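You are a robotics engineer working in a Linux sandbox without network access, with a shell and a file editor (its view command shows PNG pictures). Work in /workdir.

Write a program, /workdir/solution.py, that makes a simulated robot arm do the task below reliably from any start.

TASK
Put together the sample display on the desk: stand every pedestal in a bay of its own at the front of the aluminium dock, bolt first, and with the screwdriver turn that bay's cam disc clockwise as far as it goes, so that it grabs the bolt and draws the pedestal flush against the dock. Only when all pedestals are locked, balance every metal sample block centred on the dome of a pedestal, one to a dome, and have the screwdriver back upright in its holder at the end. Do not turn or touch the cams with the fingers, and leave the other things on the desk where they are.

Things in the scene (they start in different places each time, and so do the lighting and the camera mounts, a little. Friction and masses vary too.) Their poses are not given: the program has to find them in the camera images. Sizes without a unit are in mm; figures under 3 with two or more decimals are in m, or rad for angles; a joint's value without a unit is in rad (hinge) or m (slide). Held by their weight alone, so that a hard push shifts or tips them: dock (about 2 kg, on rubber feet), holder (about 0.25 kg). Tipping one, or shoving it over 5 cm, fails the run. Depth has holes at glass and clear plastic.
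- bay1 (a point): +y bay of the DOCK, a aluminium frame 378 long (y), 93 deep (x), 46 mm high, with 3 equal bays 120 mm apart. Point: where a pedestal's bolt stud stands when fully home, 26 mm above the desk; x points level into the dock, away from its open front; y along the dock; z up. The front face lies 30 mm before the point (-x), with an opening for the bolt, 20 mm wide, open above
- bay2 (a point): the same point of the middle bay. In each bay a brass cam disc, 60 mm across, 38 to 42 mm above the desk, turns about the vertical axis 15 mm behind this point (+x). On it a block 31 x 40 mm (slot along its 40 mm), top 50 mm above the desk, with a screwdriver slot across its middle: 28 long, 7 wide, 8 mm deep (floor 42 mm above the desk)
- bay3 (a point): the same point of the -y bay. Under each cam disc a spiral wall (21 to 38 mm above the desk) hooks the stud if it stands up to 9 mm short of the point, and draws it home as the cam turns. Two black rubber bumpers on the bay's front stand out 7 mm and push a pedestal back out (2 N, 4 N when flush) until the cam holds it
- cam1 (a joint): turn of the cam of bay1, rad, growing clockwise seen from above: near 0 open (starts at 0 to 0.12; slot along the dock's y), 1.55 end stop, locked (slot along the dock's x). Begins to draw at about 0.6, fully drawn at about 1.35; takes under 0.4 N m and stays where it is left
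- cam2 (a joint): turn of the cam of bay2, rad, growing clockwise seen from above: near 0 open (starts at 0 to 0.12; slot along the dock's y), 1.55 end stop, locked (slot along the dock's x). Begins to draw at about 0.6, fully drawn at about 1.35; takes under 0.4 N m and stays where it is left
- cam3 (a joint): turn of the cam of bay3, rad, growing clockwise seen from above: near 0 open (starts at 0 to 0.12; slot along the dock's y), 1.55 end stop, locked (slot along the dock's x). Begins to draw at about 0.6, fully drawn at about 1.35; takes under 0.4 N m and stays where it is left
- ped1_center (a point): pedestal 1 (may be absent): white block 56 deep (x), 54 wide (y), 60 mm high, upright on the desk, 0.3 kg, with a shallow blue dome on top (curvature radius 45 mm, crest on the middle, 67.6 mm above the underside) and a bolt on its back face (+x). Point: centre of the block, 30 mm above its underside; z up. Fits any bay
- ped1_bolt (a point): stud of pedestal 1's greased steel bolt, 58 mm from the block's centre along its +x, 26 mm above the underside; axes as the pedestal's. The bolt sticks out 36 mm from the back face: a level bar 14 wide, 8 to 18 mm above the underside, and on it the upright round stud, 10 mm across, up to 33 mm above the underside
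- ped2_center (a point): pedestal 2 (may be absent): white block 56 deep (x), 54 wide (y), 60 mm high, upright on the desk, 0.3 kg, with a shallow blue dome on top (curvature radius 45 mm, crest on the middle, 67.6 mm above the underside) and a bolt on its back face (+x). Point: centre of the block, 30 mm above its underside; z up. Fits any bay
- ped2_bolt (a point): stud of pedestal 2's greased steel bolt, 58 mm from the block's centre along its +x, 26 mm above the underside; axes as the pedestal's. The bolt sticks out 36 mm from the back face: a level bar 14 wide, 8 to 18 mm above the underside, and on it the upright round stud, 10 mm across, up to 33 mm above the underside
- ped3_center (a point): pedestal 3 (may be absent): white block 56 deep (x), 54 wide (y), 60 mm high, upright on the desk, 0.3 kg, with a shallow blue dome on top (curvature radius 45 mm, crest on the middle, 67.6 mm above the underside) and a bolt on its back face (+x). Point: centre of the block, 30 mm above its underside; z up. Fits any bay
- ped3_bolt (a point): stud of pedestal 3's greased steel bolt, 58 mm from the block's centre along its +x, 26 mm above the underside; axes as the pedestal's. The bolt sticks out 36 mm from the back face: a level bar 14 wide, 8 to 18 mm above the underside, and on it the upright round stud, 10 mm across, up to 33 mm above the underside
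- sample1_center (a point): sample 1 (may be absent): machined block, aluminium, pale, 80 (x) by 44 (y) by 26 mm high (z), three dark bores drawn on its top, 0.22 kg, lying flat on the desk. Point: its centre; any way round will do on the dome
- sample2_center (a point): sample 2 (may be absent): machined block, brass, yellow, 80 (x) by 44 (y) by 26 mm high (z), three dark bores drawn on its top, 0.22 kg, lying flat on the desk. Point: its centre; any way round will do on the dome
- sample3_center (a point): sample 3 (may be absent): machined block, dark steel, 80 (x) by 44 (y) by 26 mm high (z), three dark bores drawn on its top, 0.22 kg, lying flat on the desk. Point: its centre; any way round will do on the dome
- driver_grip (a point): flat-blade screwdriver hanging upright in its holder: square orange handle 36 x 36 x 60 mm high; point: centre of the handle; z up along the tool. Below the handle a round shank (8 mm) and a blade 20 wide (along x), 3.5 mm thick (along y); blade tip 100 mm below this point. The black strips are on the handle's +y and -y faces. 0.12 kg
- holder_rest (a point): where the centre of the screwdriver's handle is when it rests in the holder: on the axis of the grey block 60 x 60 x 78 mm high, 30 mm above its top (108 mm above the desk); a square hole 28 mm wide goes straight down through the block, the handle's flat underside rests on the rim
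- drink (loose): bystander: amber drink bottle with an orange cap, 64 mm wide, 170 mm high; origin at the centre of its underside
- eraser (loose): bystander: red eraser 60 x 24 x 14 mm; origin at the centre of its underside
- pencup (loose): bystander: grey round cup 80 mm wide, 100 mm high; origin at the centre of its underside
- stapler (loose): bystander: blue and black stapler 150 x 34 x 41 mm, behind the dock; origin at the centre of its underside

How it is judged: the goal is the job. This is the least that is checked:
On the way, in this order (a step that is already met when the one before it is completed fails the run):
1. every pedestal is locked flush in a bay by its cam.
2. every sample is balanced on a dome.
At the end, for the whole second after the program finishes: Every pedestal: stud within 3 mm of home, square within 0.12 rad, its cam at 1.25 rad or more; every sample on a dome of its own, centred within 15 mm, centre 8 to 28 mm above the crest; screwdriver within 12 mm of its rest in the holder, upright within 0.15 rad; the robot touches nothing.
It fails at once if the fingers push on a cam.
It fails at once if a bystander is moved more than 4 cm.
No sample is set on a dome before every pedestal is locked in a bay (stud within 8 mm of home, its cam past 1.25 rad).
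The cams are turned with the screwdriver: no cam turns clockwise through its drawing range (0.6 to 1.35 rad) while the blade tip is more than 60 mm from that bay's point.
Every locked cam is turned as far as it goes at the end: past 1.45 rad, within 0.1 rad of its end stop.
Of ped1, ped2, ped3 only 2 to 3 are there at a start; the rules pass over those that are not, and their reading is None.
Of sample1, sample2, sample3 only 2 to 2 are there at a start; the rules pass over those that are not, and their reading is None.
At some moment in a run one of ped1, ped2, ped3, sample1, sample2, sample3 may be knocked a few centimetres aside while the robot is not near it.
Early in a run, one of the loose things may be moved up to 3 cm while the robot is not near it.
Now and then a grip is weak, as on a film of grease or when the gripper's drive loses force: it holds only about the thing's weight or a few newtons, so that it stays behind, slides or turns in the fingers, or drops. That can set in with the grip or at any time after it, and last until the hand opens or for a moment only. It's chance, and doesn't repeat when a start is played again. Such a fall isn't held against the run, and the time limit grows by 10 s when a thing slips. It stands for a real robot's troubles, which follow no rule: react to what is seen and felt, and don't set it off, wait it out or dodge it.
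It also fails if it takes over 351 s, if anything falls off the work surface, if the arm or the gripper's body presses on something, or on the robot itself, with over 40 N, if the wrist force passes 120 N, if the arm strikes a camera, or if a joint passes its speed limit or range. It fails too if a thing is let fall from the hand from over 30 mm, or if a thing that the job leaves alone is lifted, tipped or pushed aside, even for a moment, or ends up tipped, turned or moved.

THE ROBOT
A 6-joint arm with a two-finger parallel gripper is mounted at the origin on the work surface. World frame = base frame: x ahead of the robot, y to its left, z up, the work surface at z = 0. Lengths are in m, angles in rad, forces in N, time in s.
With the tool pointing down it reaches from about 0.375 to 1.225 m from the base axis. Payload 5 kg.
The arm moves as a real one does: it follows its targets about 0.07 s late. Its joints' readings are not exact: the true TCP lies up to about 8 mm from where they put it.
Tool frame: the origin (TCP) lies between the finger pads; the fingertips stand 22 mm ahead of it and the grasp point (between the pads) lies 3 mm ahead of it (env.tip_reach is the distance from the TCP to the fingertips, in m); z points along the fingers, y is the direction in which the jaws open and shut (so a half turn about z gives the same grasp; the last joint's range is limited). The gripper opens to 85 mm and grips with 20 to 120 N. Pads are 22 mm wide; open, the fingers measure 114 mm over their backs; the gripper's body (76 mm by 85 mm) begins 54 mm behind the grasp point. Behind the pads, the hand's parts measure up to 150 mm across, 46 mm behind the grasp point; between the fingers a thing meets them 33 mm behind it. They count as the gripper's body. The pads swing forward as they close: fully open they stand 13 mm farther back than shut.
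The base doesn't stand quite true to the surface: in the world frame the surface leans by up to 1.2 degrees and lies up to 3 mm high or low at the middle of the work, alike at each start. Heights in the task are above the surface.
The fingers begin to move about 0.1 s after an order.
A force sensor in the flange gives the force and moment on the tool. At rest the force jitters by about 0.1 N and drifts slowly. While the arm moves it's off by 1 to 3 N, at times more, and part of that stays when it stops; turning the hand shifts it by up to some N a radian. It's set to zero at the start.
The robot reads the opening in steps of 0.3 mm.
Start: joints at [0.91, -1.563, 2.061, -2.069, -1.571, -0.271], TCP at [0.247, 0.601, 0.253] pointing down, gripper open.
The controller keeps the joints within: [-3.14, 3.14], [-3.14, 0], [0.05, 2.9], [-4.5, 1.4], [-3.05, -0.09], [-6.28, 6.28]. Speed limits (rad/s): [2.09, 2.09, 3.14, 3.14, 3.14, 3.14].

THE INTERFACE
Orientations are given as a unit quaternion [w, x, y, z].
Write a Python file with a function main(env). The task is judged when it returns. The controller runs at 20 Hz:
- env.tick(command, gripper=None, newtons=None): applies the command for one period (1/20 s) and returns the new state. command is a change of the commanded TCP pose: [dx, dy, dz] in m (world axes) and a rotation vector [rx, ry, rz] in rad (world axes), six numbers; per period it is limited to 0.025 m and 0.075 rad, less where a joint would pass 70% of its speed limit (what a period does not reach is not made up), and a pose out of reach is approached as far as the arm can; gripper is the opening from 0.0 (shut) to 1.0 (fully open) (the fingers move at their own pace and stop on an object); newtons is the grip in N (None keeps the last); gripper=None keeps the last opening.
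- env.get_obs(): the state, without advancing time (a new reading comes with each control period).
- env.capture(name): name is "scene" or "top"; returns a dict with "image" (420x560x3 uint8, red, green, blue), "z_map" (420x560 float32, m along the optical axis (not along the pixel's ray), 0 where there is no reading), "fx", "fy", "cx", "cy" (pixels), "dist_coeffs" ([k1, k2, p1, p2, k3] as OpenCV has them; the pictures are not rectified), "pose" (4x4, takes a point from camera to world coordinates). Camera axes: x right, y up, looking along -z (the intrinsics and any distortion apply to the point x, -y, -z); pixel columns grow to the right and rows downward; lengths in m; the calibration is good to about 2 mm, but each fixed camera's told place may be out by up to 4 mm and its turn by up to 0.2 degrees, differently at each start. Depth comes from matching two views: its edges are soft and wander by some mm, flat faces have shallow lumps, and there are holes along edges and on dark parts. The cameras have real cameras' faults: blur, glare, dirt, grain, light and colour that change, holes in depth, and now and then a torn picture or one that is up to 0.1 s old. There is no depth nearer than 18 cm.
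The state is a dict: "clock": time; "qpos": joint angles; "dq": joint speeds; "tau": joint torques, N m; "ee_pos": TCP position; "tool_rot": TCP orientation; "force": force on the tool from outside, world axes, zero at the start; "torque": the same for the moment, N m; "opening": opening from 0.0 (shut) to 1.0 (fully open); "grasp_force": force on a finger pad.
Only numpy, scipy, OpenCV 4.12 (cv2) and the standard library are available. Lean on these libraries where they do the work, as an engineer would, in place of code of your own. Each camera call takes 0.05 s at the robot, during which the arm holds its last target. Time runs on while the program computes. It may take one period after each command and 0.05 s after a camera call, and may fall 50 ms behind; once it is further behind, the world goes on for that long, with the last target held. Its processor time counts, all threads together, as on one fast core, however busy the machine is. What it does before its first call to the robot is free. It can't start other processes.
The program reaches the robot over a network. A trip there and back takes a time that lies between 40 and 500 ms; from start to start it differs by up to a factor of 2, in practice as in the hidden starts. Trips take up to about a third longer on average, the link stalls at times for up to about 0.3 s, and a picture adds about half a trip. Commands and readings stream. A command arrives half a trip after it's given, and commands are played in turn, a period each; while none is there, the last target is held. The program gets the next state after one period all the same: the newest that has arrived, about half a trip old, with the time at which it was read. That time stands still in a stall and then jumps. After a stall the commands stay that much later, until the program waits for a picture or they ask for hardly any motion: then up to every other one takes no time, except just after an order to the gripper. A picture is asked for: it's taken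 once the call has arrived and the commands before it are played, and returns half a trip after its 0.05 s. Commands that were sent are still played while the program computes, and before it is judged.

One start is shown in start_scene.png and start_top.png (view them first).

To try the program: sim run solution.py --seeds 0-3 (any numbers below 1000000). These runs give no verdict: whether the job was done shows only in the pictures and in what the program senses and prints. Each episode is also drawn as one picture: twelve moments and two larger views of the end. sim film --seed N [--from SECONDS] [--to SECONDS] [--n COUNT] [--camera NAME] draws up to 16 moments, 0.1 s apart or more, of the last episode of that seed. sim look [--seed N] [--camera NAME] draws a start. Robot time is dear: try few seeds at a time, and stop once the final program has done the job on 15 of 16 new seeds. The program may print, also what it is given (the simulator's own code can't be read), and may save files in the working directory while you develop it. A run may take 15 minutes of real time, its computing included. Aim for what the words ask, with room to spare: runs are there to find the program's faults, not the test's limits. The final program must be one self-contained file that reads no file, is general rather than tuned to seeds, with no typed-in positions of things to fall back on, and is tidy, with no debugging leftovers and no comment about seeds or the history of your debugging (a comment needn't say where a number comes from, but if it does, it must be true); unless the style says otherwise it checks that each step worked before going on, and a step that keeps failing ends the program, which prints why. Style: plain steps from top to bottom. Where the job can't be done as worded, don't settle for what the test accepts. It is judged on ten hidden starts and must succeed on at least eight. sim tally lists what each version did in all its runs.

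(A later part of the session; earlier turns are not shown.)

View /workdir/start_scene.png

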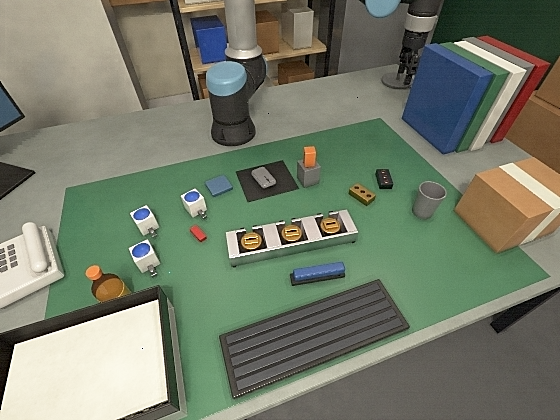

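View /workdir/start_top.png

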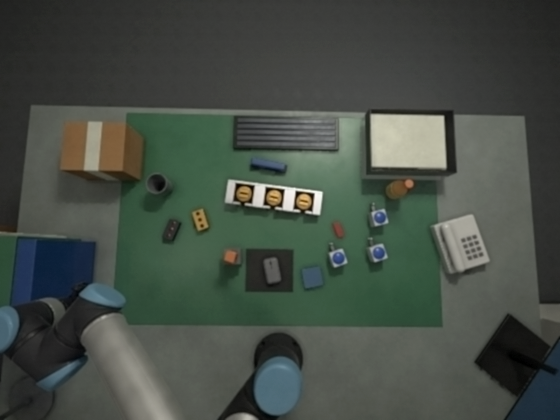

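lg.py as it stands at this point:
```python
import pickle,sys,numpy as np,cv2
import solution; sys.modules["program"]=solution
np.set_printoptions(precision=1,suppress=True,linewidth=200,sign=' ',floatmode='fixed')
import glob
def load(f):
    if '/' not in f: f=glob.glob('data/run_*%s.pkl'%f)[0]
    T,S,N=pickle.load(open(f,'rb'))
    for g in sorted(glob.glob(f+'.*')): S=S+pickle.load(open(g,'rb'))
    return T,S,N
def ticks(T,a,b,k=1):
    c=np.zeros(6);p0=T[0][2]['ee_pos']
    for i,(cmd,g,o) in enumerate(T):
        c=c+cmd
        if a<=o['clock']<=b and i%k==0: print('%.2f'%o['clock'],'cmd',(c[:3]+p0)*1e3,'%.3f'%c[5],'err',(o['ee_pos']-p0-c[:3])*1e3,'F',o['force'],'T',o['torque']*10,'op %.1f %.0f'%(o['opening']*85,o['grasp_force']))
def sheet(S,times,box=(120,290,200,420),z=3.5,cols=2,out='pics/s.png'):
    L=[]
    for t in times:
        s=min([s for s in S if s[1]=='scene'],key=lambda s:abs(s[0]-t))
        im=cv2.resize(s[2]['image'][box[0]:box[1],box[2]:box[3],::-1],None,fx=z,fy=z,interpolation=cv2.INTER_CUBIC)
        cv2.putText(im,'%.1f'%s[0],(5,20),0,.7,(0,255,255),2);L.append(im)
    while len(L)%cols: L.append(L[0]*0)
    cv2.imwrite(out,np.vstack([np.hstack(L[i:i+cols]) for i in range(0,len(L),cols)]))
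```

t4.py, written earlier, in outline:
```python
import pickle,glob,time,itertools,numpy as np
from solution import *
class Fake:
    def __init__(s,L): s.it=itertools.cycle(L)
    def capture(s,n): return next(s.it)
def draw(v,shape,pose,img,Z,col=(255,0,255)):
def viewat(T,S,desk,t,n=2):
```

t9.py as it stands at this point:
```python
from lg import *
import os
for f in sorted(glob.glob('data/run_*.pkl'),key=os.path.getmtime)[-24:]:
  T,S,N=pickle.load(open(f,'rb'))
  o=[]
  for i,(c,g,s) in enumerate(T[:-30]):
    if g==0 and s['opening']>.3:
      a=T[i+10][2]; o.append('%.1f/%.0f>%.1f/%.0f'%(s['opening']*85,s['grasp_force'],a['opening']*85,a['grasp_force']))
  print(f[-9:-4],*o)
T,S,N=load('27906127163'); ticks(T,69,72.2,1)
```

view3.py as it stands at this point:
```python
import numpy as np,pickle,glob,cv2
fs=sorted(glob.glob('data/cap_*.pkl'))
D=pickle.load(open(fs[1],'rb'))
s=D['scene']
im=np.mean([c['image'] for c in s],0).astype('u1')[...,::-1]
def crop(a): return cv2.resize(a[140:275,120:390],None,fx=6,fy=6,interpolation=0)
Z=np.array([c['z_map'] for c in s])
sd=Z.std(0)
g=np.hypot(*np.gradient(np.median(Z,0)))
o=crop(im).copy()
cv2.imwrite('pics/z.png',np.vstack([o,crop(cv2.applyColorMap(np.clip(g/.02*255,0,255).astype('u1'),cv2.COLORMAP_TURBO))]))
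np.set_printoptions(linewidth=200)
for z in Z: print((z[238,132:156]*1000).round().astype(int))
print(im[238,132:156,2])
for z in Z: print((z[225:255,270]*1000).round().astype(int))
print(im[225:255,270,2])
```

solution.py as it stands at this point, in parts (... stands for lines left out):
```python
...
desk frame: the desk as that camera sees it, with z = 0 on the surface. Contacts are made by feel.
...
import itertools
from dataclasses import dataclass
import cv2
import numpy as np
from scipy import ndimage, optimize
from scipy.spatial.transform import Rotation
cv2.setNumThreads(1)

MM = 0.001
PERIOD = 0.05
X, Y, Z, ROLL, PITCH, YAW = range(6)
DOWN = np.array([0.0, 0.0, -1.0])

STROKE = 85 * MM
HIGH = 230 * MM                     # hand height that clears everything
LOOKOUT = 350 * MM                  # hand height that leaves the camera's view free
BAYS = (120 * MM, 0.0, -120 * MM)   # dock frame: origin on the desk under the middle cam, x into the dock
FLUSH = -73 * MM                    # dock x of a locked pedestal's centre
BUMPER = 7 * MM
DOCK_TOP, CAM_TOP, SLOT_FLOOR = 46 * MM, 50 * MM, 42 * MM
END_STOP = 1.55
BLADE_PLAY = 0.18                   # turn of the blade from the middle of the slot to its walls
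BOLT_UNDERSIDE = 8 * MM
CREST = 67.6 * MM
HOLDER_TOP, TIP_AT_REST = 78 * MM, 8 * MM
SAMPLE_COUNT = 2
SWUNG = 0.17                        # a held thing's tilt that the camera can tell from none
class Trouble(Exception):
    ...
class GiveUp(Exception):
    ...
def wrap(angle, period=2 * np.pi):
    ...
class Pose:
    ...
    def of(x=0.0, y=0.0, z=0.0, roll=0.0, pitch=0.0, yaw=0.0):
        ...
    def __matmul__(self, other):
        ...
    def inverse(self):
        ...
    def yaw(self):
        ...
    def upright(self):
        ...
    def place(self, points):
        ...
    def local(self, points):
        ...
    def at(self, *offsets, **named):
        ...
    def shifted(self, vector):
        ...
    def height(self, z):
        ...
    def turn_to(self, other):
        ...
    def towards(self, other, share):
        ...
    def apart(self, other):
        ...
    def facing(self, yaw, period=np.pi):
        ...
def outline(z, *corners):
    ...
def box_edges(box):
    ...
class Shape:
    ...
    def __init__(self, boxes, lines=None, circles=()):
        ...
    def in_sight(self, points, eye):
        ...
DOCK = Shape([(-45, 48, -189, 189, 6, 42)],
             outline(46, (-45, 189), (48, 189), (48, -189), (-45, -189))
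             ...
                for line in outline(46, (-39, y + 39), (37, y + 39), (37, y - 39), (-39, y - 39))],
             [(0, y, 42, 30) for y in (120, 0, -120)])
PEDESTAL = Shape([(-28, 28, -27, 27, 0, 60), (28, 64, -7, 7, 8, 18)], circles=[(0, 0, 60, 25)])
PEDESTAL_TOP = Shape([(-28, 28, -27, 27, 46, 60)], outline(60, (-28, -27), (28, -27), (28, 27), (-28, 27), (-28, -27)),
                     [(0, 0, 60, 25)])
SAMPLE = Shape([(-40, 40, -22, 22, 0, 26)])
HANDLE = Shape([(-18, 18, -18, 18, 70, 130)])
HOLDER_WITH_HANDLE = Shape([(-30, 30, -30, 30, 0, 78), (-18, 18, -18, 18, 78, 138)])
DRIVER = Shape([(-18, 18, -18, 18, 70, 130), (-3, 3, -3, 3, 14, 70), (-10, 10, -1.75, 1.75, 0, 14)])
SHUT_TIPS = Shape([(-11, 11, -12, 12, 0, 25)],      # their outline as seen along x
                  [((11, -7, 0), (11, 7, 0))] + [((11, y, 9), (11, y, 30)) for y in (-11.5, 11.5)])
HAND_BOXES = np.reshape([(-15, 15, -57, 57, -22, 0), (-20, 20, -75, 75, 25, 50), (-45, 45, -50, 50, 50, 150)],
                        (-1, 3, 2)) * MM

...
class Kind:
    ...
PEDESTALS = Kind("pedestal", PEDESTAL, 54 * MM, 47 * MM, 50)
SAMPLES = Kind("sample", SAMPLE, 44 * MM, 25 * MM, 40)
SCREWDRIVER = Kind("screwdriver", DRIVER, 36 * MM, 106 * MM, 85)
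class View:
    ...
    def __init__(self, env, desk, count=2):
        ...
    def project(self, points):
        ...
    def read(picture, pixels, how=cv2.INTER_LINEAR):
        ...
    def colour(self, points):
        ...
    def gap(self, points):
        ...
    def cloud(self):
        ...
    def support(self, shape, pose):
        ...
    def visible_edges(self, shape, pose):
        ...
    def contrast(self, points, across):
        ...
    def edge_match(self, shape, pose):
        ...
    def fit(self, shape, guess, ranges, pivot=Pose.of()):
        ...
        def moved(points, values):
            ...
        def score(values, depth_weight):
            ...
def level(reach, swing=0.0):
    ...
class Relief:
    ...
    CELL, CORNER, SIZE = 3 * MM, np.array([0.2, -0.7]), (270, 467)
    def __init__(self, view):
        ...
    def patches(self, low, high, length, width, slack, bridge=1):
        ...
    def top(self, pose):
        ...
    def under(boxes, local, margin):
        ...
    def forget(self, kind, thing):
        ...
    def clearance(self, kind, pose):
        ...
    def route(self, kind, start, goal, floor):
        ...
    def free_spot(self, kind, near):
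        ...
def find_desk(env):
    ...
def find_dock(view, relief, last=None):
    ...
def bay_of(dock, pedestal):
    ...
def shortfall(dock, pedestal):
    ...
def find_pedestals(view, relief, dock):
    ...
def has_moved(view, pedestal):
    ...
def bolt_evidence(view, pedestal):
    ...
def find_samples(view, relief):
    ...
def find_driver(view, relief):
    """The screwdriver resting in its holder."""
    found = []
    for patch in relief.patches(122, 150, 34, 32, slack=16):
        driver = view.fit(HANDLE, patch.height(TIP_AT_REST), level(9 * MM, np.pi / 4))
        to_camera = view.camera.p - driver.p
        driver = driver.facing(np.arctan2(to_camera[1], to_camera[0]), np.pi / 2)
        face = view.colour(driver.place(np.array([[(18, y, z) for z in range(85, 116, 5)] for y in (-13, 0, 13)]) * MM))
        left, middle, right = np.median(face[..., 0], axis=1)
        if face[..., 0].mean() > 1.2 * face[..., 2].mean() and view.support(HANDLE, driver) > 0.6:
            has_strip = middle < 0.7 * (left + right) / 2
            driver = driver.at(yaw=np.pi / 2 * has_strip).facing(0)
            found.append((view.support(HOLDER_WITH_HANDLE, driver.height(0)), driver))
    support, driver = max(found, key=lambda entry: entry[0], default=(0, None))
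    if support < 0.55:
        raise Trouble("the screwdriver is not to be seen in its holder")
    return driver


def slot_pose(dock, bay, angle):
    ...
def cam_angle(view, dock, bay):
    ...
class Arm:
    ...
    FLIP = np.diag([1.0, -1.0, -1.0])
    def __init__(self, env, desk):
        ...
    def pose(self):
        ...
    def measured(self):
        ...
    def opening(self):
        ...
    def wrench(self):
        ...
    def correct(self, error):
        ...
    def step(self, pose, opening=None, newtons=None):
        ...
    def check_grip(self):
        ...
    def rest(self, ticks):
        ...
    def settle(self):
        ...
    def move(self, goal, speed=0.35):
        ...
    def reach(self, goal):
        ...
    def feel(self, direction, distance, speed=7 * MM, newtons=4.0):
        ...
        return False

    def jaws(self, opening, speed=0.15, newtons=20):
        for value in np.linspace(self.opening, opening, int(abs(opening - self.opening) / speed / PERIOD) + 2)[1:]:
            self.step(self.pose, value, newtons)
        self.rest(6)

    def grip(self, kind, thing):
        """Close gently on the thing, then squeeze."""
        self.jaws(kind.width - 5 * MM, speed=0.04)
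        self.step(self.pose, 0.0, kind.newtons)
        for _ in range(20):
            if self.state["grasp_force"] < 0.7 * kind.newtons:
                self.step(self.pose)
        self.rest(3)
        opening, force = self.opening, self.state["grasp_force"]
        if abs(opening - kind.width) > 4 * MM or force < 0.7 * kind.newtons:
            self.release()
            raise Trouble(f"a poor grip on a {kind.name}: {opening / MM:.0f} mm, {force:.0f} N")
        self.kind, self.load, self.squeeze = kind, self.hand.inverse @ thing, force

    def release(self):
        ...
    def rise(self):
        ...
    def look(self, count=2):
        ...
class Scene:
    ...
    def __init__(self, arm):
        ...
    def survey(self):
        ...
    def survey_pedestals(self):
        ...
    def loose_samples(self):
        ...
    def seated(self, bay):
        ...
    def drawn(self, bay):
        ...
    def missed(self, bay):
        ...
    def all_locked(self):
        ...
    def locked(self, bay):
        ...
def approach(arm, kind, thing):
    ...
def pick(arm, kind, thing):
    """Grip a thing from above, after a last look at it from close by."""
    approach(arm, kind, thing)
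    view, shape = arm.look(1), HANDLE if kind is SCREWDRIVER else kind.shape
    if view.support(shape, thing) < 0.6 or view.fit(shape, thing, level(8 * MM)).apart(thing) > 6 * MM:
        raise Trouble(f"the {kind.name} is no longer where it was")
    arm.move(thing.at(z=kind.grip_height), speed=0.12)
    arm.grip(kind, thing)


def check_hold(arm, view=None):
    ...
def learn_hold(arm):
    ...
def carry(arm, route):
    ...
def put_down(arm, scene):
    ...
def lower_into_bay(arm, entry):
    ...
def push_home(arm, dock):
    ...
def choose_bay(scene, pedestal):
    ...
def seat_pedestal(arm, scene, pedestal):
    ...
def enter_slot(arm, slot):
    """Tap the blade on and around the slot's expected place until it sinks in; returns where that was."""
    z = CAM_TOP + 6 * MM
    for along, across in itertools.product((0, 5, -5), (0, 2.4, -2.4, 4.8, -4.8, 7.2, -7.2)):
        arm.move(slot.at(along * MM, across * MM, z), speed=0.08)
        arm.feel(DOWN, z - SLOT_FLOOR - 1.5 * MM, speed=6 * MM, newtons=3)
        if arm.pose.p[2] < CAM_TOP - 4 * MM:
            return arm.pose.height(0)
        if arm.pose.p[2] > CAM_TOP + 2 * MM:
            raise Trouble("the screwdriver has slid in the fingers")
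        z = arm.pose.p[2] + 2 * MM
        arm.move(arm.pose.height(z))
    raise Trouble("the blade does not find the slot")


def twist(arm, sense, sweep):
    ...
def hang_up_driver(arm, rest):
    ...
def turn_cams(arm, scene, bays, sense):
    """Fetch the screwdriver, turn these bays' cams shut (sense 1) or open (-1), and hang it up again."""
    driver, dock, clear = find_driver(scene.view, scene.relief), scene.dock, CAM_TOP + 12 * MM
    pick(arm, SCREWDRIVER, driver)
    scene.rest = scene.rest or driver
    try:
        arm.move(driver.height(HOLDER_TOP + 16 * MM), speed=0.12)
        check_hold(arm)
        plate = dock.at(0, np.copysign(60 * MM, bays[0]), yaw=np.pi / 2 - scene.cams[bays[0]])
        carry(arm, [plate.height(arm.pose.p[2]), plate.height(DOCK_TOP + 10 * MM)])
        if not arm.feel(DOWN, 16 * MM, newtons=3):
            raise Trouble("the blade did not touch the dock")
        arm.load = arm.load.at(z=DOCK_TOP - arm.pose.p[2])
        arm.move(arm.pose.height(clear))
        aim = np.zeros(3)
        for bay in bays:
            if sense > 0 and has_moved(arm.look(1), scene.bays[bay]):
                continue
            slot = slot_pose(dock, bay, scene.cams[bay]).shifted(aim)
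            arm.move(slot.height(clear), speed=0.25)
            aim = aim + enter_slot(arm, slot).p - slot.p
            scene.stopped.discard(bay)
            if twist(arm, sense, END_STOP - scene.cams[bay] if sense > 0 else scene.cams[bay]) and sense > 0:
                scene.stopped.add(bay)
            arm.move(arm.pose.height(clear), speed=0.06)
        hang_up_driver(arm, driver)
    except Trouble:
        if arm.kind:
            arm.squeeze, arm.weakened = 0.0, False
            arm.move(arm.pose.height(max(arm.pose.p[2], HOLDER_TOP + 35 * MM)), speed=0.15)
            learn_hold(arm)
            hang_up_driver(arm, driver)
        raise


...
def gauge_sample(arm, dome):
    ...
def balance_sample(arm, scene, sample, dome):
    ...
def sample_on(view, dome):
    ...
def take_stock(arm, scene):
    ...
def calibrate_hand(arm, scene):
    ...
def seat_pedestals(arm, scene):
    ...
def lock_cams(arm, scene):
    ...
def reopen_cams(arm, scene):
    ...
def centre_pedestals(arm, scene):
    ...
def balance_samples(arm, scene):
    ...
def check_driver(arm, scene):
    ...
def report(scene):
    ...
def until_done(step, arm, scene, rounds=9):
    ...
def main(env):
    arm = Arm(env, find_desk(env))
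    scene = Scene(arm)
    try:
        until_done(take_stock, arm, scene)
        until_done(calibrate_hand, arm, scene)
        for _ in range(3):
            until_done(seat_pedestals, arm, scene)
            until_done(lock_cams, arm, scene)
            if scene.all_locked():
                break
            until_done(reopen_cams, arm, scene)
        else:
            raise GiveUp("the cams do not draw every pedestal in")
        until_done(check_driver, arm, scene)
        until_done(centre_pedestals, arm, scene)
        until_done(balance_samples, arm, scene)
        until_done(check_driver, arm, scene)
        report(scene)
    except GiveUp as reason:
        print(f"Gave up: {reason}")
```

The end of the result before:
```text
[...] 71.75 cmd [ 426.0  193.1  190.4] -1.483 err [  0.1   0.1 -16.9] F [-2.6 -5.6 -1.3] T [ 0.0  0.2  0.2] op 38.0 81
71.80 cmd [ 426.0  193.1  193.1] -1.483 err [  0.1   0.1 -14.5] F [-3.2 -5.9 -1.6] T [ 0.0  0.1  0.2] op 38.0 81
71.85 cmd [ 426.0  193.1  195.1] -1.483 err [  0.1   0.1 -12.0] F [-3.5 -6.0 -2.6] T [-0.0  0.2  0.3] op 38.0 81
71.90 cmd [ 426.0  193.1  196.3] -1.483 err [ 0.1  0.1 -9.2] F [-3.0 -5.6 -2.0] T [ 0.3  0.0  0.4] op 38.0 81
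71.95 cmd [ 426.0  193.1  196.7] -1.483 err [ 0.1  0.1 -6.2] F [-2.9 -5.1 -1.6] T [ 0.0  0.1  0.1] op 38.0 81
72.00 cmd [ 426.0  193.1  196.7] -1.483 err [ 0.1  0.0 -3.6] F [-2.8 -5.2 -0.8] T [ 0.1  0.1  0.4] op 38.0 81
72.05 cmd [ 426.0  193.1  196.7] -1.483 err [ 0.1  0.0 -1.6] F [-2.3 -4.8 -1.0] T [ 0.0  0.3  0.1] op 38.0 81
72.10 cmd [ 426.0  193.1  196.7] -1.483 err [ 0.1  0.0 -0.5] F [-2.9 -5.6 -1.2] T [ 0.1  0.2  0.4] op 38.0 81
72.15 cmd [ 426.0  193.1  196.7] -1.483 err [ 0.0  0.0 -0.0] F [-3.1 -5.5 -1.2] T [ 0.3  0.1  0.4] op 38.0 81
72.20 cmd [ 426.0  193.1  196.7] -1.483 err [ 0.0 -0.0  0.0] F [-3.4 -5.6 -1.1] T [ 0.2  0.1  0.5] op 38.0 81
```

```bash
cd /workdir; cat > t9.py <<E
from lg import *
from t4 import *
import os
D=[]
for f in '57409 99780 74703 80751 75962 38398 96388 37071 60176 79385 70047 66639 27163 18369 86374 60340'.split():
  T,S,N=load(f); desk=find_desk(Fake([s[2] for s in S[:3]]))
  tg=[(s['clock'],s['opening']*85) for c,g,s in T if g==0 and 34<s['opening']*85<42][0]
  i=max(i for i in range(3,len(S)-2) if S[i+2][0]-S[i][0]<.7 and S[i+2][0]<tg[0])
  D.append((f,tg[1],desk,[s[2] for s in S[i:i+3]],[s[2] for s in S[3:6]]))
pickle.dump(D,open('data/drv.pk','wb'))
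L=[]
for f,op,desk,sh,_ in D:
  v=View(Fake(sh),desk,3); d=find_driver(v,Relief(v)); print(f,round(op,1),round(d.yaw,2))
  im=tile(v,d.p+[0,0,.1],[(HANDLE,d,(255,0,255))],Z=8,w=12,h=15).copy(); cv2.putText(im,'%.1f'%op,(3,15),0,.5,(0,255,255),1); L.append(im)
cv2.imwrite('pics/z.png',np.vstack([np.hstack(L[:8]),np.hstack(L[8:])]))
E
python3 t9.py
```

View /workdir/pics/z.png

```text
57409 38.0 -0.09
99780 35.6 -0.38
74703 38.8 -0.13
80751 36.4 -0.37
75962 36.9 -0.24
38398 39.4 -0.3
96388 36.4 -0.33
37071 39.9 -0.11
60176 36.1 -0.35
79385 35.6 0.49
70047 35.9 0.15
66639 39.1 -0.27
27163 39.6 -0.3
18369 35.6 0.28
86374 35.6 0.14
60340 35.6 0.15
```

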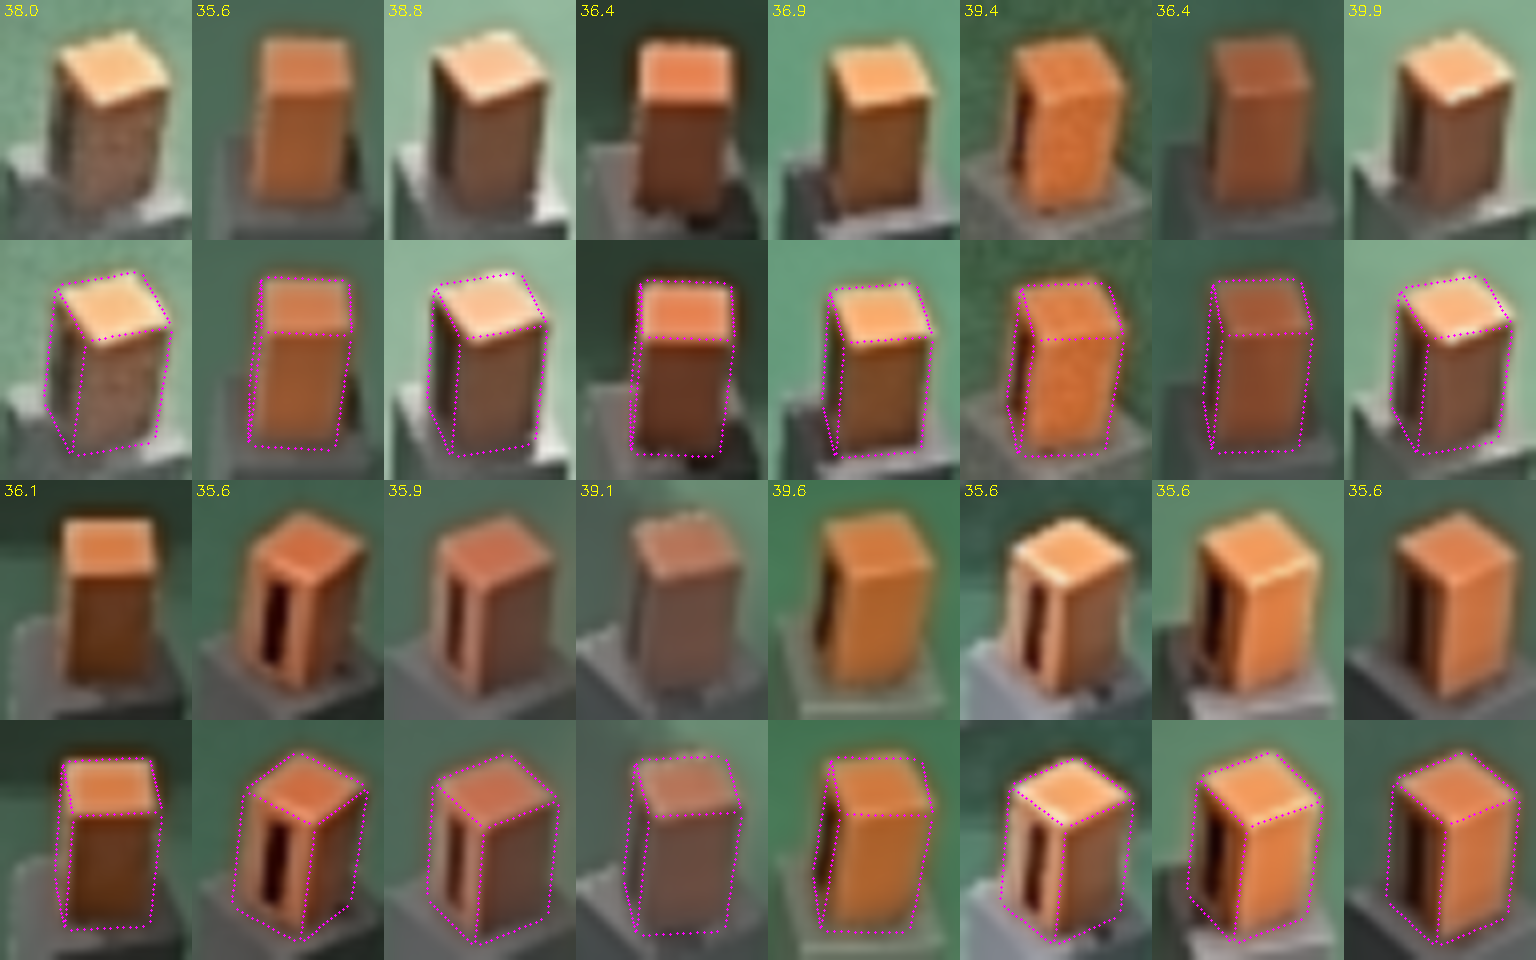

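```bash
cd /workdir; cat > t9.py <<E
from lg import *
from t4 import *
D=pickle.load(open('data/drv.pk','rb'))
B=(-18, 18, -18, 18, 70, 130)
top=outline(130,(-18,-18),(18,-18),(18,18),(-18,18),(-18,-18))
TOP=Shape([B],top)
def ST(w,y=18.3): return [((x,s*y,77),(x,s*y,123)) for x in(-w,w) for s in (-1,1)]
M=[TOP,Shape([B],box_edges(B)+ST(6)),Shape([B],box_edges(B)+ST(7,18.6)),Shape([B],top+ST(6)),Shape([B],top*2+box_edges(B)+ST(6))]
for f,op,desk,sh,sh0 in D:
 for s in (sh,sh0):
  v=View(Fake(s),desk,3); d=find_driver(v,Relief(v))
  o=[d.inverse@v.fit(m,d,level(.004,.35)) for m in M]
  print(f,'th %.2f'%((op-35.6)/25),' | '.join('%5.2f %4.1f %4.1f'%(p.yaw,*p.p[:2]*1e3) for p in o))
E
python3 t9.py
```

```text
57409 th 0.10  0.12  0.9  0.1 |  0.02  0.3 -0.0 |  0.01  0.2 -0.0 |  0.12  0.6 -0.3 |  0.10  0.6  0.1
57409 th 0.10  0.18  0.7  0.8 | -0.04  1.3 -0.9 | -0.04  1.1 -1.0 |  0.24  1.0 -0.3 |  0.12  0.3  0.4
99780 th 0.00  0.06  0.2  0.2 | -0.04 -0.2  0.5 | -0.03 -0.2  0.5 |  0.01  0.1  0.5 |  0.01  0.1  0.5
99780 th 0.00  0.04  0.1  0.4 | -0.05 -0.2  0.7 | -0.06 -0.3  0.7 | -0.00 -0.0  0.8 | -0.02  0.1  0.6
74703 th 0.13  0.21 -0.3  0.7 | -0.01  0.2 -0.8 | -0.02  0.2 -0.7 |  0.22 -0.4 -0.1 |  0.09 -0.3  0.2
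74703 th 0.13  0.15 -0.2  0.6 | -0.02 -0.3 -0.5 | -0.02 -0.2 -0.5 |  0.19 -0.8  0.5 |  0.15 -0.2  0.4
80751 th 0.03 -0.01  2.2 -0.7 | -0.01  0.1  0.1 | -0.01 -0.1  0.1 | -0.02  1.6 -0.8 | -0.00  1.6 -0.4
80751 th 0.03 -0.04  1.5 -0.3 | -0.06  0.2  1.5 | -0.05  0.2  1.5 | -0.09  0.7  1.0 | -0.03  1.2  0.4
75962 th 0.05  0.08  1.0  0.5 |  0.00 -0.5 -0.6 | -0.01  0.0 -0.5 |  0.11  0.9  0.3 |  0.05  0.6  0.4
75962 th 0.05  0.10  0.3  0.3 | -0.00 -0.4 -0.4 | -0.00 -0.3 -0.4 |  0.17  0.3  0.1 |  0.01  0.6 -0.3
38398 th 0.15  0.21 -1.1 -1.2 |  0.13 -1.3 -0.7 |  0.13 -1.1 -0.5 |  0.21 -1.1 -0.7 |  0.19 -1.1 -1.2
38398 th 0.15  0.08  0.4  0.4 |  0.09  0.1  0.7 |  0.08  0.3  0.9 |  0.15  0.4  0.8 |  0.08  0.3  0.5
96388 th 0.03  0.08 -0.2 -0.2 |  0.02 -0.4  0.3 |  0.01 -0.6  0.2 |  0.19 -0.9 -0.3 |  0.05 -0.2  0.1
96388 th 0.03  0.11 -0.3 -0.6 |  0.03 -0.7  0.3 |  0.02 -0.2  0.3 |  0.16 -0.3 -0.3 |  0.03 -0.3 -0.1
37071 th 0.17  0.25  0.4  0.8 |  0.14  0.0  0.6 |  0.12  0.3  0.5 |  0.25  0.5  0.6 |  0.22  0.2  0.6
37071 th 0.17  0.20 -0.4  1.1 |  0.11  0.2  0.7 |  0.11  0.2  0.7 |  0.29 -1.0  1.1 |  0.16 -0.3  1.0
60176 th 0.02 -0.09  0.3 -1.5 | -0.01 -0.1  0.3 |  0.00 -0.1  0.2 | -0.04  0.1 -1.1 | -0.03  0.1 -0.9
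60176 th 0.02 -0.08  0.4 -1.3 | -0.00 -0.0  0.5 |  0.00 -0.1  0.6 | -0.10  0.1 -1.6 | -0.02  0.2 -0.7
79385 th 0.00  0.01 -0.2 -0.5 |  0.01 -0.0  0.8 | -0.00  0.4  0.9 |  0.02  0.3  0.5 |  0.01  0.2  0.6
79385 th 0.00 -0.05  0.4 -0.8 | -0.02  0.6  0.8 | -0.03  1.0  0.7 | -0.00  0.8  0.4 | -0.03  1.0  0.1
70047 th 0.01  0.02 -0.1 -1.6 |  0.01 -0.1  0.4 |  0.00  0.0  0.5 |  0.01  0.4 -0.1 |  0.01  0.3 -0.3
70047 th 0.01 -0.05  0.4 -1.8 | -0.00  0.1  0.4 | -0.01  0.1  0.4 |  0.00  0.6 -0.0 | -0.00  0.3 -0.2
66639 th 0.14  0.12 -1.1 -0.7 |  0.04 -1.4  0.4 | -0.01 -2.1  1.0 |  0.21 -1.1 -0.2 |  0.06 -1.1 -0.2
66639 th 0.14  0.14  0.4 -0.3 |  0.03  0.0  0.1 |  0.03  0.2  0.2 |  0.17  0.3 -0.1 |  0.14  0.5  0.0
27163 th 0.16  0.23 -0.7 -1.4 |  0.12 -0.2 -0.2 |  0.16 -0.1 -0.2 |  0.25 -0.6 -0.9 |  0.17 -0.2 -0.7
27163 th 0.16  0.21 -0.6 -1.0 |  0.09 -0.1  0.1 |  0.08 -0.1  0.3 |  0.25 -0.8 -0.8 |  0.14 -0.2 -0.4
18369 th 0.00  0.01 -0.2 -0.9 |  0.01  0.6  0.2 |  0.01  0.6  0.2 |  0.07  0.4 -0.1 |  0.02  0.2 -0.5
18369 th 0.00 -0.01  0.2 -0.5 | -0.04  0.9  0.9 | -0.04  0.9  1.0 |  0.03  1.2  0.3 |  0.01  0.3 -0.0
86374 th 0.00  0.00  0.6 -0.0 | -0.02  0.0 -0.0 | -0.04  0.2  0.2 | -0.03  0.3 -0.3 | -0.03  0.3 -0.1
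86374 th 0.00  0.01  0.4 -0.0 | -0.01 -0.4  0.0 | -0.02 -0.2  0.1 | -0.04  0.1 -0.2 | -0.00  0.0 -0.2
60340 th 0.00  0.06  0.8 -0.5 |  0.03 -0.4  0.2 |  0.03 -0.1 -0.0 |  0.03  0.7 -0.5 |  0.04  0.4 -0.4
60340 th 0.00  0.07  1.0 -0.7 |  0.02  0.2 -0.2 |  0.00  0.3  0.1 |  0.07  1.1 -0.9 |  0.05  0.8 -0.9
```

```bash
cd /workdir; cp solution.py v5.py; python3 - <<'E'
s=open('solution.py').read()
def rep(a,b):
    global s
    assert s.count(a)==1,a
    s=s.replace(a,b)
rep('STROKE = 85 * MM\n','STROKE, PAD_WIDTH = 85 * MM, 22 * MM\n')
rep('''HOLDER_WITH_HANDLE =''','''HANDLE_MARKS = Shape([(-18, 18, -18, 18, 70, 130)],     # the top's outline and the black strips
                     outline(130, (-18, -18), (18, -18), (18, 18), (-18, 18), (-18, -18))
                     + [((x, y, 77), (x, y, 123)) for x in (-6, 6) for y in (-18.3, 18.3)])
HOLDER_WITH_HANDLE =''')
rep('''            driver = driver.at(yaw=np.pi / 2 * has_strip).facing(0)
''','''            driver = view.fit(HANDLE_MARKS, driver.at(yaw=np.pi / 2 * has_strip).facing(0), level(4 * MM, 0.35))
''')
rep('''    def grip(self, kind, thing):
        """Close gently on the thing, then squeeze."""
        self.jaws(kind.width - 5 * MM, speed=0.04)
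        self.step''','''    def close_squarely(self, width):
        """Close gently. Jaws that stop early have caught the thing askew: open, turn the hand and try again."""
        sense, before = 1, np.inf
        for tries_left in reversed(range(5)):
            self.jaws(width - 5 * MM, speed=0.04)
            excess = self.opening - width
            if not (tries_left and 0.6 * MM < excess < 12 * MM):
                return
            sense, before = sense if excess < before else -sense, excess
            self.jaws(width + 20 * MM)
            self.move(self.pose.at(yaw=sense * min(excess / PAD_WIDTH + 0.03, 0.25)))

    def grip(self, kind):
        self.close_squarely(kind.width)
        self.step''')
rep('abs(opening - kind.width) > 4 * MM','abs(opening - kind.width) > 2.5 * MM')
rep('kind, self.hand.inverse @ thing, force','kind, Pose.of(z=-kind.grip_height), force')
rep('arm.grip(kind, thing)','arm.grip(kind)')
open('solution.py','w').write(s)
s=s.replace("            excess = self.opening - width\n","            excess = self.opening - width; print('excess',excess*1e3,self.pose.yaw)\n")
s=s.replace("        if arm.pose.p[2] < CAM_TOP - 4 * MM:","        print('tap',along,across,arm.pose.p[2]*1e3)\n        if arm.pose.p[2] < CAM_TOP - 4 * MM:")
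s=s.replace("        until_done(calibrate_hand, arm, scene)\n","""        until_done(calibrate_hand, arm, scene)
        for e in (0,.25,-.25,.12):
            scene.survey(); d=find_driver(scene.view,scene.relief); print('err',e,d.yaw)
            try:
                pick(arm,SCREWDRIVER,d.at(yaw=e)); print('held',arm.opening*1e3)
                arm.move(d.height(HOLDER_TOP + 16 * MM), speed=0.12); check_hold(arm)
                if e<0:
                    sl=slot_pose(scene.dock,0,scene.cams[0]); carry(arm,[sl.height(arm.pose.p[2]),sl.height(.062)]); enter_slot(arm,sl); arm.move(arm.pose.height(.062), speed=0.06)
                hang_up_driver(arm,d)
            except Trouble as t: print(t)
        return
""")
open('dev.py','w').write(s+open('logenv.py').read())
E
sim run dev.py --seeds 23,17 | sed 's/array//g; s/np.float64//g'
```

```text
seed 23: ran (126.94 s, 2.26 s of it while the program computed)
  peaks (forces smoothed over 0.04 s; joint_speed as a share of its limit): {'wrist_N': 32.97, 'joint_speed': 0.42}
  printed:
    20.9 err 0 -0.0543806868465912
    25.3 excess -0.39057377049180747 -0.054380686846591204
    25.6 held 35.073946135831385
    37.7 err 0.25 -0.04930616577620701
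    41.7 excess 4.428747072599521 0.200693834223793
    43.6 excess 9.248067915690855 0.432000519341953
    45.4 excess 2.8223067915690776 0.182000519341953
    47.3 excess 0.9481264637002246 0.023713846997904006
    49.0 excess 0.9481264637002246 -0.049382810443015304
    49.5 held 35.34168618266979
    61.7 err -0.25 4.415640479001836e-05
    65.7 excess 4.1610070257611165 -0.24995584359521
    67.6 excess -0.39057377049180747 -0.030819160606068333
    67.9 held 35.073946135831385
    74.6 tap 0 0 50.18093639612674
    76.1 tap 0 2.4 50.11935224767365
    77.6 tap 0 -2.4 50.15539899437661
    79.2 tap 0 4.8 50.00358613299376
    80.7 tap 0 -4.8 50.189553129774595
    82.4 tap 0 7.2 49.744268337536354
    84.0 tap 0 -7.2 50.19387053798734
    85.6 tap 5 0 50.111827442610874
    87.1 tap 5 2.4 50.18620377974929
    88.6 tap 5 -2.4 50.101867946091964
    90.2 tap 5 4.8 49.948244896467585
    91.8 tap 5 -4.8 50.14148042441306
    94.1 tap 5 7.2 43.5
    107.4 err 0.12 0.037467227934214996
    111.4 excess 2.019086651053853 0.157467227934215
    113.2 excess 4.428747072599521 0.2792438938912084
    115.1 excess -0.39057377049180747 0.047937208773048336
    115.4 held 35.073946135831385
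    /workdir/data/run_28298224916.pkl 33 shots
seed 17: ran (110.11 s, 1.88 s of it while the program computed)
  peaks (forces smoothed over 0.04 s; joint_speed as a share of its limit): {'wrist_N': 30.8, 'joint_speed': 0.38}
  printed:
    21.0 err 0 0.16241591402090017
    25.8 excess -0.39057377049180747 0.16241591402090014
    26.1 held 35.073946135831385
    38.0 err 0.25 0.1534215587818854
    42.0 excess 4.696487119437931 0.40342155878188557
    44.0 excess 10.854508196721305 0.6468982460290642
    45.8 excess 4.428747072599521 0.3968982460290642
    47.7 excess 0.9481264637002246 0.16559156091090418
    49.4 excess 1.2158665105386282 0.09249490346998486
    49.9 held 35.8771662763466
    62.1 err -0.25 0.2400192817079194
    66.1 excess 4.428747072599521 -0.009980718292080654
    68.1 excess -0.12283372365340384 0.22132596682607938
    68.4 held 35.073946135831385
    75.5 tap 0 0 49.24656965290754
    77.6 tap 0 2.4 43.5
    90.8 err 0.12 0.2280718544690391
    94.8 excess 1.4836065573770458 0.3480718544690394
    96.5 excess 3.8932669789227132 0.4455085161679961
    98.5 excess -0.39057377049180747 0.2385418353078728
    98.9 held 35.073946135831385
    /workdir/data/run_28284309400.pkl 33 shots
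seed 17 drawn, picture: /workdir/pics/film_47_17.png
seed 23 drawn, picture: /workdir/pics/film_47_23.png
2 run
```

```bash
cd /workdir; cat > t9.py <<E
from lg import *
from t4 import *
L=[]
def handat(T,i,desk):
    o=T[i][2]; return desk.inverse@Pose(o['ee_pos'],Rotation.from_quat(np.roll(o['tool_rot'],-1)).as_matrix()@Arm.FLIP)
for f in '27163 99780 74703 80751 75962 38398 96388 37071 60176 79385 70047 66639'.split():
  T,S,N=load(f); desk=find_desk(Fake([s[2] for s in S[:3]]))
  v,h=viewat(T,S,desk,S[7][0],3)
  ck=np.array([o['clock'] for _,_,o in T])
  zs=[(handat(T,i,desk).p[2],i) for i in range(len(T)) if S[8][0]<ck[i]<S[9][0]]; z=min(zs)[0]+.0006
  e=h.at(z=-.022); s=v.fit(SHUT_TIPS,e.at(z=.022-z),level(.014)); off=s.p-e.p
  L.append(tile(v,s.p+[0,0,.01],[(SHUT_TIPS,s,(255,0,255))],Z=10,w=12,h=12))
  out=[f,'off',off*1e3]
  dock=find_dock(v,Relief(v)); first=True
  for k,sh in enumerate(S):
    i=abs(ck-sh[0]).argmin(); op=T[i][2]['opening']*85; gf=T[i][2]['grasp_force']; hh=handat(T,i,desk).shifted(off); loc=dock.local(hh.p)
    if gf>30 and 52<op<54 and abs(loc[0]+.1)<.01 and S[k+1][0]-sh[0]<.5:
      vv=View(Fake([sh[2],S[k+1][2]]),desk,2); g=hh.at(z=-.047); out+=['ped',(vv.fit(PEDESTAL,g,level(.009)).p-g.p)[:2]*1e3]
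    if gf>60 and abs(loc[0])<.01 and first:
      first=False; vv=View(Fake([sh[2]]),desk,1); dock=find_dock(vv,Relief(vv),dock); g=hh.at(z=-.106); out+=['drv',(vv.fit(DRIVER,g,level(.012)).p-g.p)[:2]*1e3]
      j=next((j for j in range(i,len(T)) if handat(T,j,desk).shifted(off).p[2]<.1515),None)
      if j: 
        q=dock.local(handat(T,j,desk).shifted(off).p)*1e3; out+=['felt',-np.array([q[0],wrap(q[1],120)]),'%.1fs'%(ck[j]-ck[i])]
  print(*out)
cv2.imwrite('pics/z.png',np.vstack([np.hstack(L[:6]),np.hstack(L[6:])]))
E
python3 t9.py
```

View /workdir/pics/z.png

```text
27163 off [-2.7  4.7  4.5] ped [-4.0  2.5] ped [-3.2  1.4] drv [ 5.3 -6.6]
99780 off [ 1.6  5.7 -1.0] ped [-4.5 -1.4] ped [-0.6 -2.6] drv [ 1.8 -3.5] felt [ 5.1 -2.6] 6.8s
74703 off [ 3.9  7.0  4.7] ped [-2.1 -0.3] ped [ 0.6 -0.5] ped [-2.2 -0.9] ped [-2.3 -0.3] drv [ 0.7 -1.9] felt [ 5.3 -0.6] 6.9s
80751 off [ 0.1  1.6  4.4] ped [-4.6  1.3] ped [-4.4  0.1] ped [-3.9 -0.3] drv [-0.8 -0.3] felt [ 1.6 -0.9] 4.5s
75962 off [-2.1  5.9  3.0] ped [-6.1  0.1] ped [-3.4 -1.5] ped [ 1.0 -1.4] ped [-3.0 -0.2] drv [ 2.5 -4.1] felt [ 5.1 -1.0] 7.1s
38398 off [-0.9  7.0  1.9] ped [-3.8 -0.2] ped [-5.1 -1.8] ped [-2.5 -2.0] drv [ 3.2 -1.4] felt [ 5.0 -1.7] 7.1s
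96388 off [-2.9  3.5  2.2] ped [-3.2  2.8] ped [-2.7  1.9] ped [-4.1  1.5] drv [ 5.3 -6.3] felt [ 7.2 -4.4] 19.5s
37071 off [ 4.7  3.8  3.8] ped [-3.6  0.0] ped [-4.2 -0.1] drv [ 0.4 -1.3] felt [ 4.9 -0.4] 7.5s
60176 off [ 1.0  2.5  1.3] ped [ 0.1 -0.6] ped [-1.8 -2.4] drv [ 0.8 -1.9] felt [ 3.0 -2.3] 4.1s
79385 off [ 1.1  5.5  7.4] ped [-3.4  0.1] ped [-2.1 -1.5] ped [-1.6 -1.3] drv [-0.6 -0.7] felt [ 2.9 -1.4] 4.2s
70047 off [ 3.5  7.4  0.9] ped [-0.9  0.4] ped [ 4.3 -2.0] ped [-2.1 -2.3] ped [-1.0 -0.2] drv [ 1.0 -1.8] felt [ 3.0 -0.7] 4.2s
66639 off [ 2.1  7.2  0.8] ped [-1.7  0.9] ped [-1.1  0.1] ped [-4.2 -0.6] drv [ 3.7 -5.3] felt [ 5.2 -1.1] 7.8s
```

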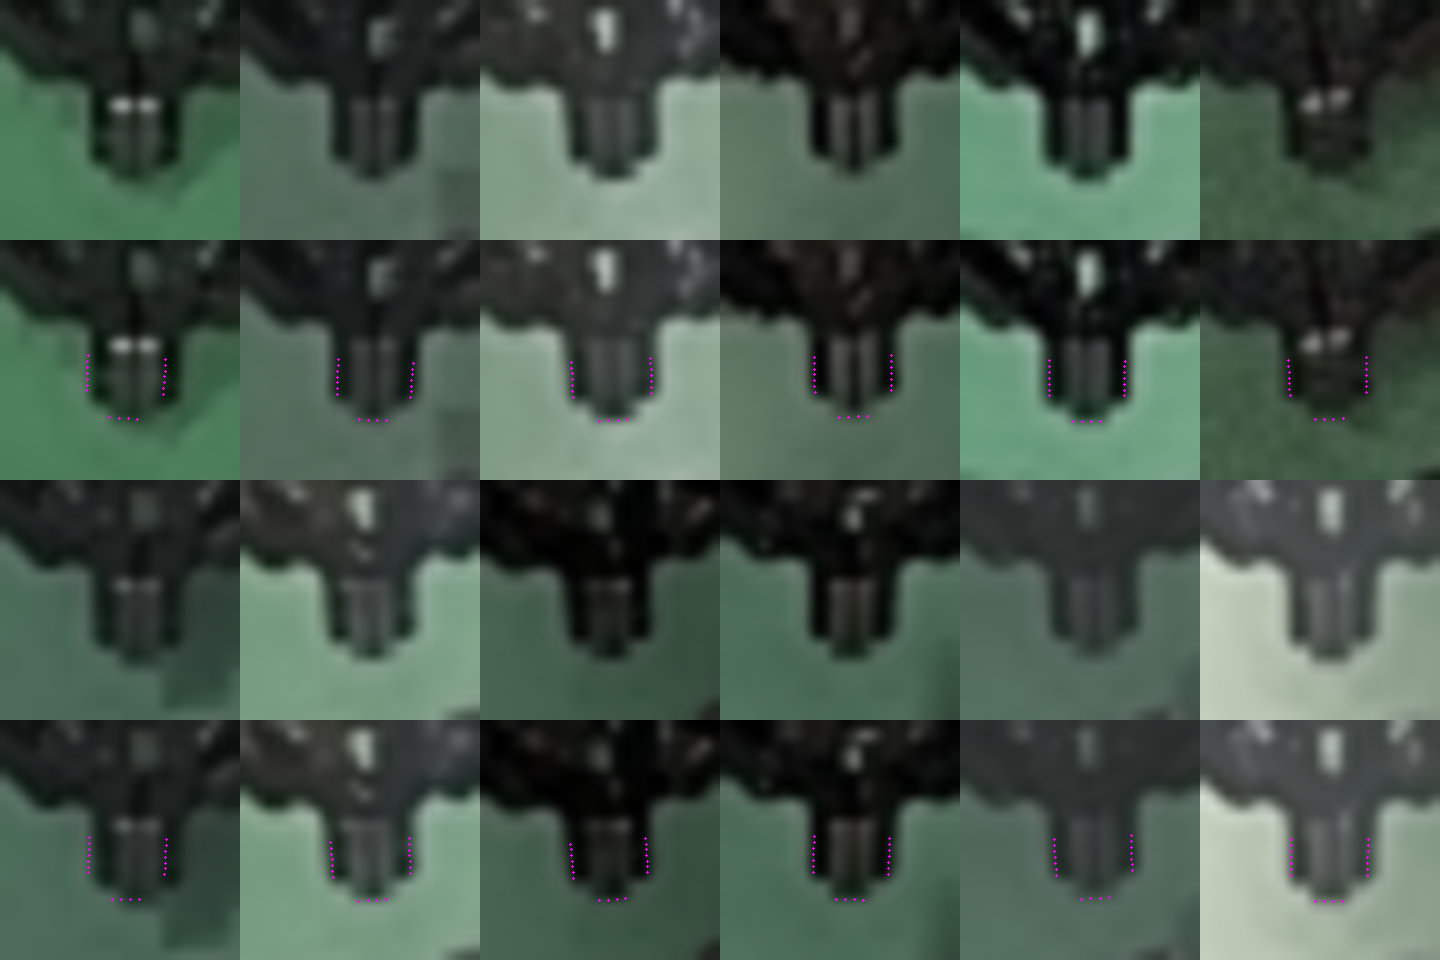

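```bash
cd /workdir; python3 - <<'E'
s=open('solution.py').read()
a='''        aim = np.zeros(3)
'''
assert s.count(a)==1
s=s.replace(a,'''        aim = arm.pose.p - arm.look().fit(DRIVER, arm.pose, level(12 * MM)).p
''')
open('solution.py','w').write(s)
s=s.replace("            excess = self.opening - width\n","            excess = self.opening - width; print('excess %.1f'%(excess*1e3)) if width<.04 or excess>0 else 0\n")
s=s.replace("        if arm.pose.p[2] < CAM_TOP - 4 * MM:","        print('tap',along,across,'%.1f'%(arm.pose.p[2]*1e3))\n        if arm.pose.p[2] < CAM_TOP - 4 * MM:")
open('dev.py','w').write(s+open('logenv.py').read())
E
awk 'length>120' solution.py; sim run dev.py --seeds 23,15,29,30 | sed 's/array//g; s/np.float64//g'
```

```text
seed 23: ran (177.49 s, 4.87 s of it while the program computed)
  peaks (forces smoothed over 0.04 s; joint_speed as a share of its limit): {'wrist_N': 32.67, 'joint_speed': 0.4}
  printed:
    70.4 excess -0.1
    82.4 tap 0 0 43.5
    92.8 tap 0 0 49.8
    94.9 tap 0 2.4 43.5
    176.0 bay 2: cam at 1.55 rad, pedestal 0.4 mm from home, sample 4.8 mm off centre
    176.0 bay 3: cam at 1.56 rad, pedestal 0.9 mm from home, sample 1.6 mm off centre
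    176.0 screwdriver 1.1 mm from its rest; the display is put together
    /workdir/data/run_28638734476.pkl 72 shots
seed 15: ran (207.76 s, 5.73 s of it while the program computed)
  peaks (forces smoothed over 0.04 s; joint_speed as a share of its limit): {'wrist_N': 31.14, 'joint_speed': 0.47}
  printed:
    87.6 excess 0.4
    98.7 tap 0 0 49.6
    100.8 tap 0 2.4 43.5
    112.0 tap 0 0 43.5
    123.1 tap 0 0 43.5
    206.2 bay 1: cam at 1.54 rad, pedestal 1.3 mm from home, no sample
    206.2 bay 2: cam at 1.54 rad, pedestal 0.9 mm from home, sample 1.0 mm off centre
    206.2 bay 3: cam at 1.55 rad, pedestal 0.7 mm from home, sample 0.5 mm off centre
    206.2 screwdriver 0.3 mm from its rest; the display is put together
    /workdir/data/run_28710160977.pkl 81 shots
seed 29: ran (191.82 s, 4.97 s of it while the program computed)
  peaks (forces smoothed over 0.04 s; joint_speed as a share of its limit): {'wrist_N': 35.64, 'joint_speed': 0.42}
  printed:
    79.4 excess -0.4
    90.6 tap 0 0 50.1
    92.1 tap 0 2.4 49.8
    93.6 tap 0 -2.4 50.0
    95.8 tap 0 4.8 43.5
    107.6 tap 0 0 43.5
    190.2 bay 2: cam at 1.54 rad, pedestal 1.2 mm from home, sample 0.5 mm off centre
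    190.2 bay 3: cam at 1.54 rad, pedestal 1.2 mm from home, sample 1.4 mm off centre
    190.2 screwdriver 0.4 mm from its rest; the display is put together
    /workdir/data/run_28669554962.pkl 76 shots
seed 30: ran (201.58 s, 6.15 s of it while the program computed)
  peaks (forces smoothed over 0.04 s; joint_speed as a share of its limit): {'wrist_N': 31.57, 'joint_speed': 0.4}
  printed:
    48.8   !! grasp force 53.28270614147186 23.1610170006752 53.548009367681495
    54.7 seat_pedestals: the grip on the pedestal weakened
    80.7 excess 0.4
    82.4   !! grasp force 95.18291473388672 46.73434317111969 35.34168618266978
    91.6 lock_cams: the grip on the screwdriver weakened
    97.8 excess 0.4
    108.7 tap 0 0 49.9
    110.8 tap 0 2.4 43.5
    121.8 tap 0 0 43.5
    200.1 bay 2: cam at 1.54 rad, pedestal 1.0 mm from home, sample 0.3 mm off centre
    200.1 bay 3: cam at 1.55 rad, pedestal 1.2 mm from home, sample 0.3 mm off centre
    200.1 screwdriver 1.0 mm from its rest; the display is put together
    /workdir/data/run_28697180705.pkl 90 shots
seed 15 drawn, picture: /workdir/pics/film_51_15.png
seed 23 drawn, picture: /workdir/pics/film_51_23.png
seed 29 drawn, picture: /workdir/pics/film_51_29.png
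seed 30 drawn, picture: /workdir/pics/film_51_30.png
4 run
```

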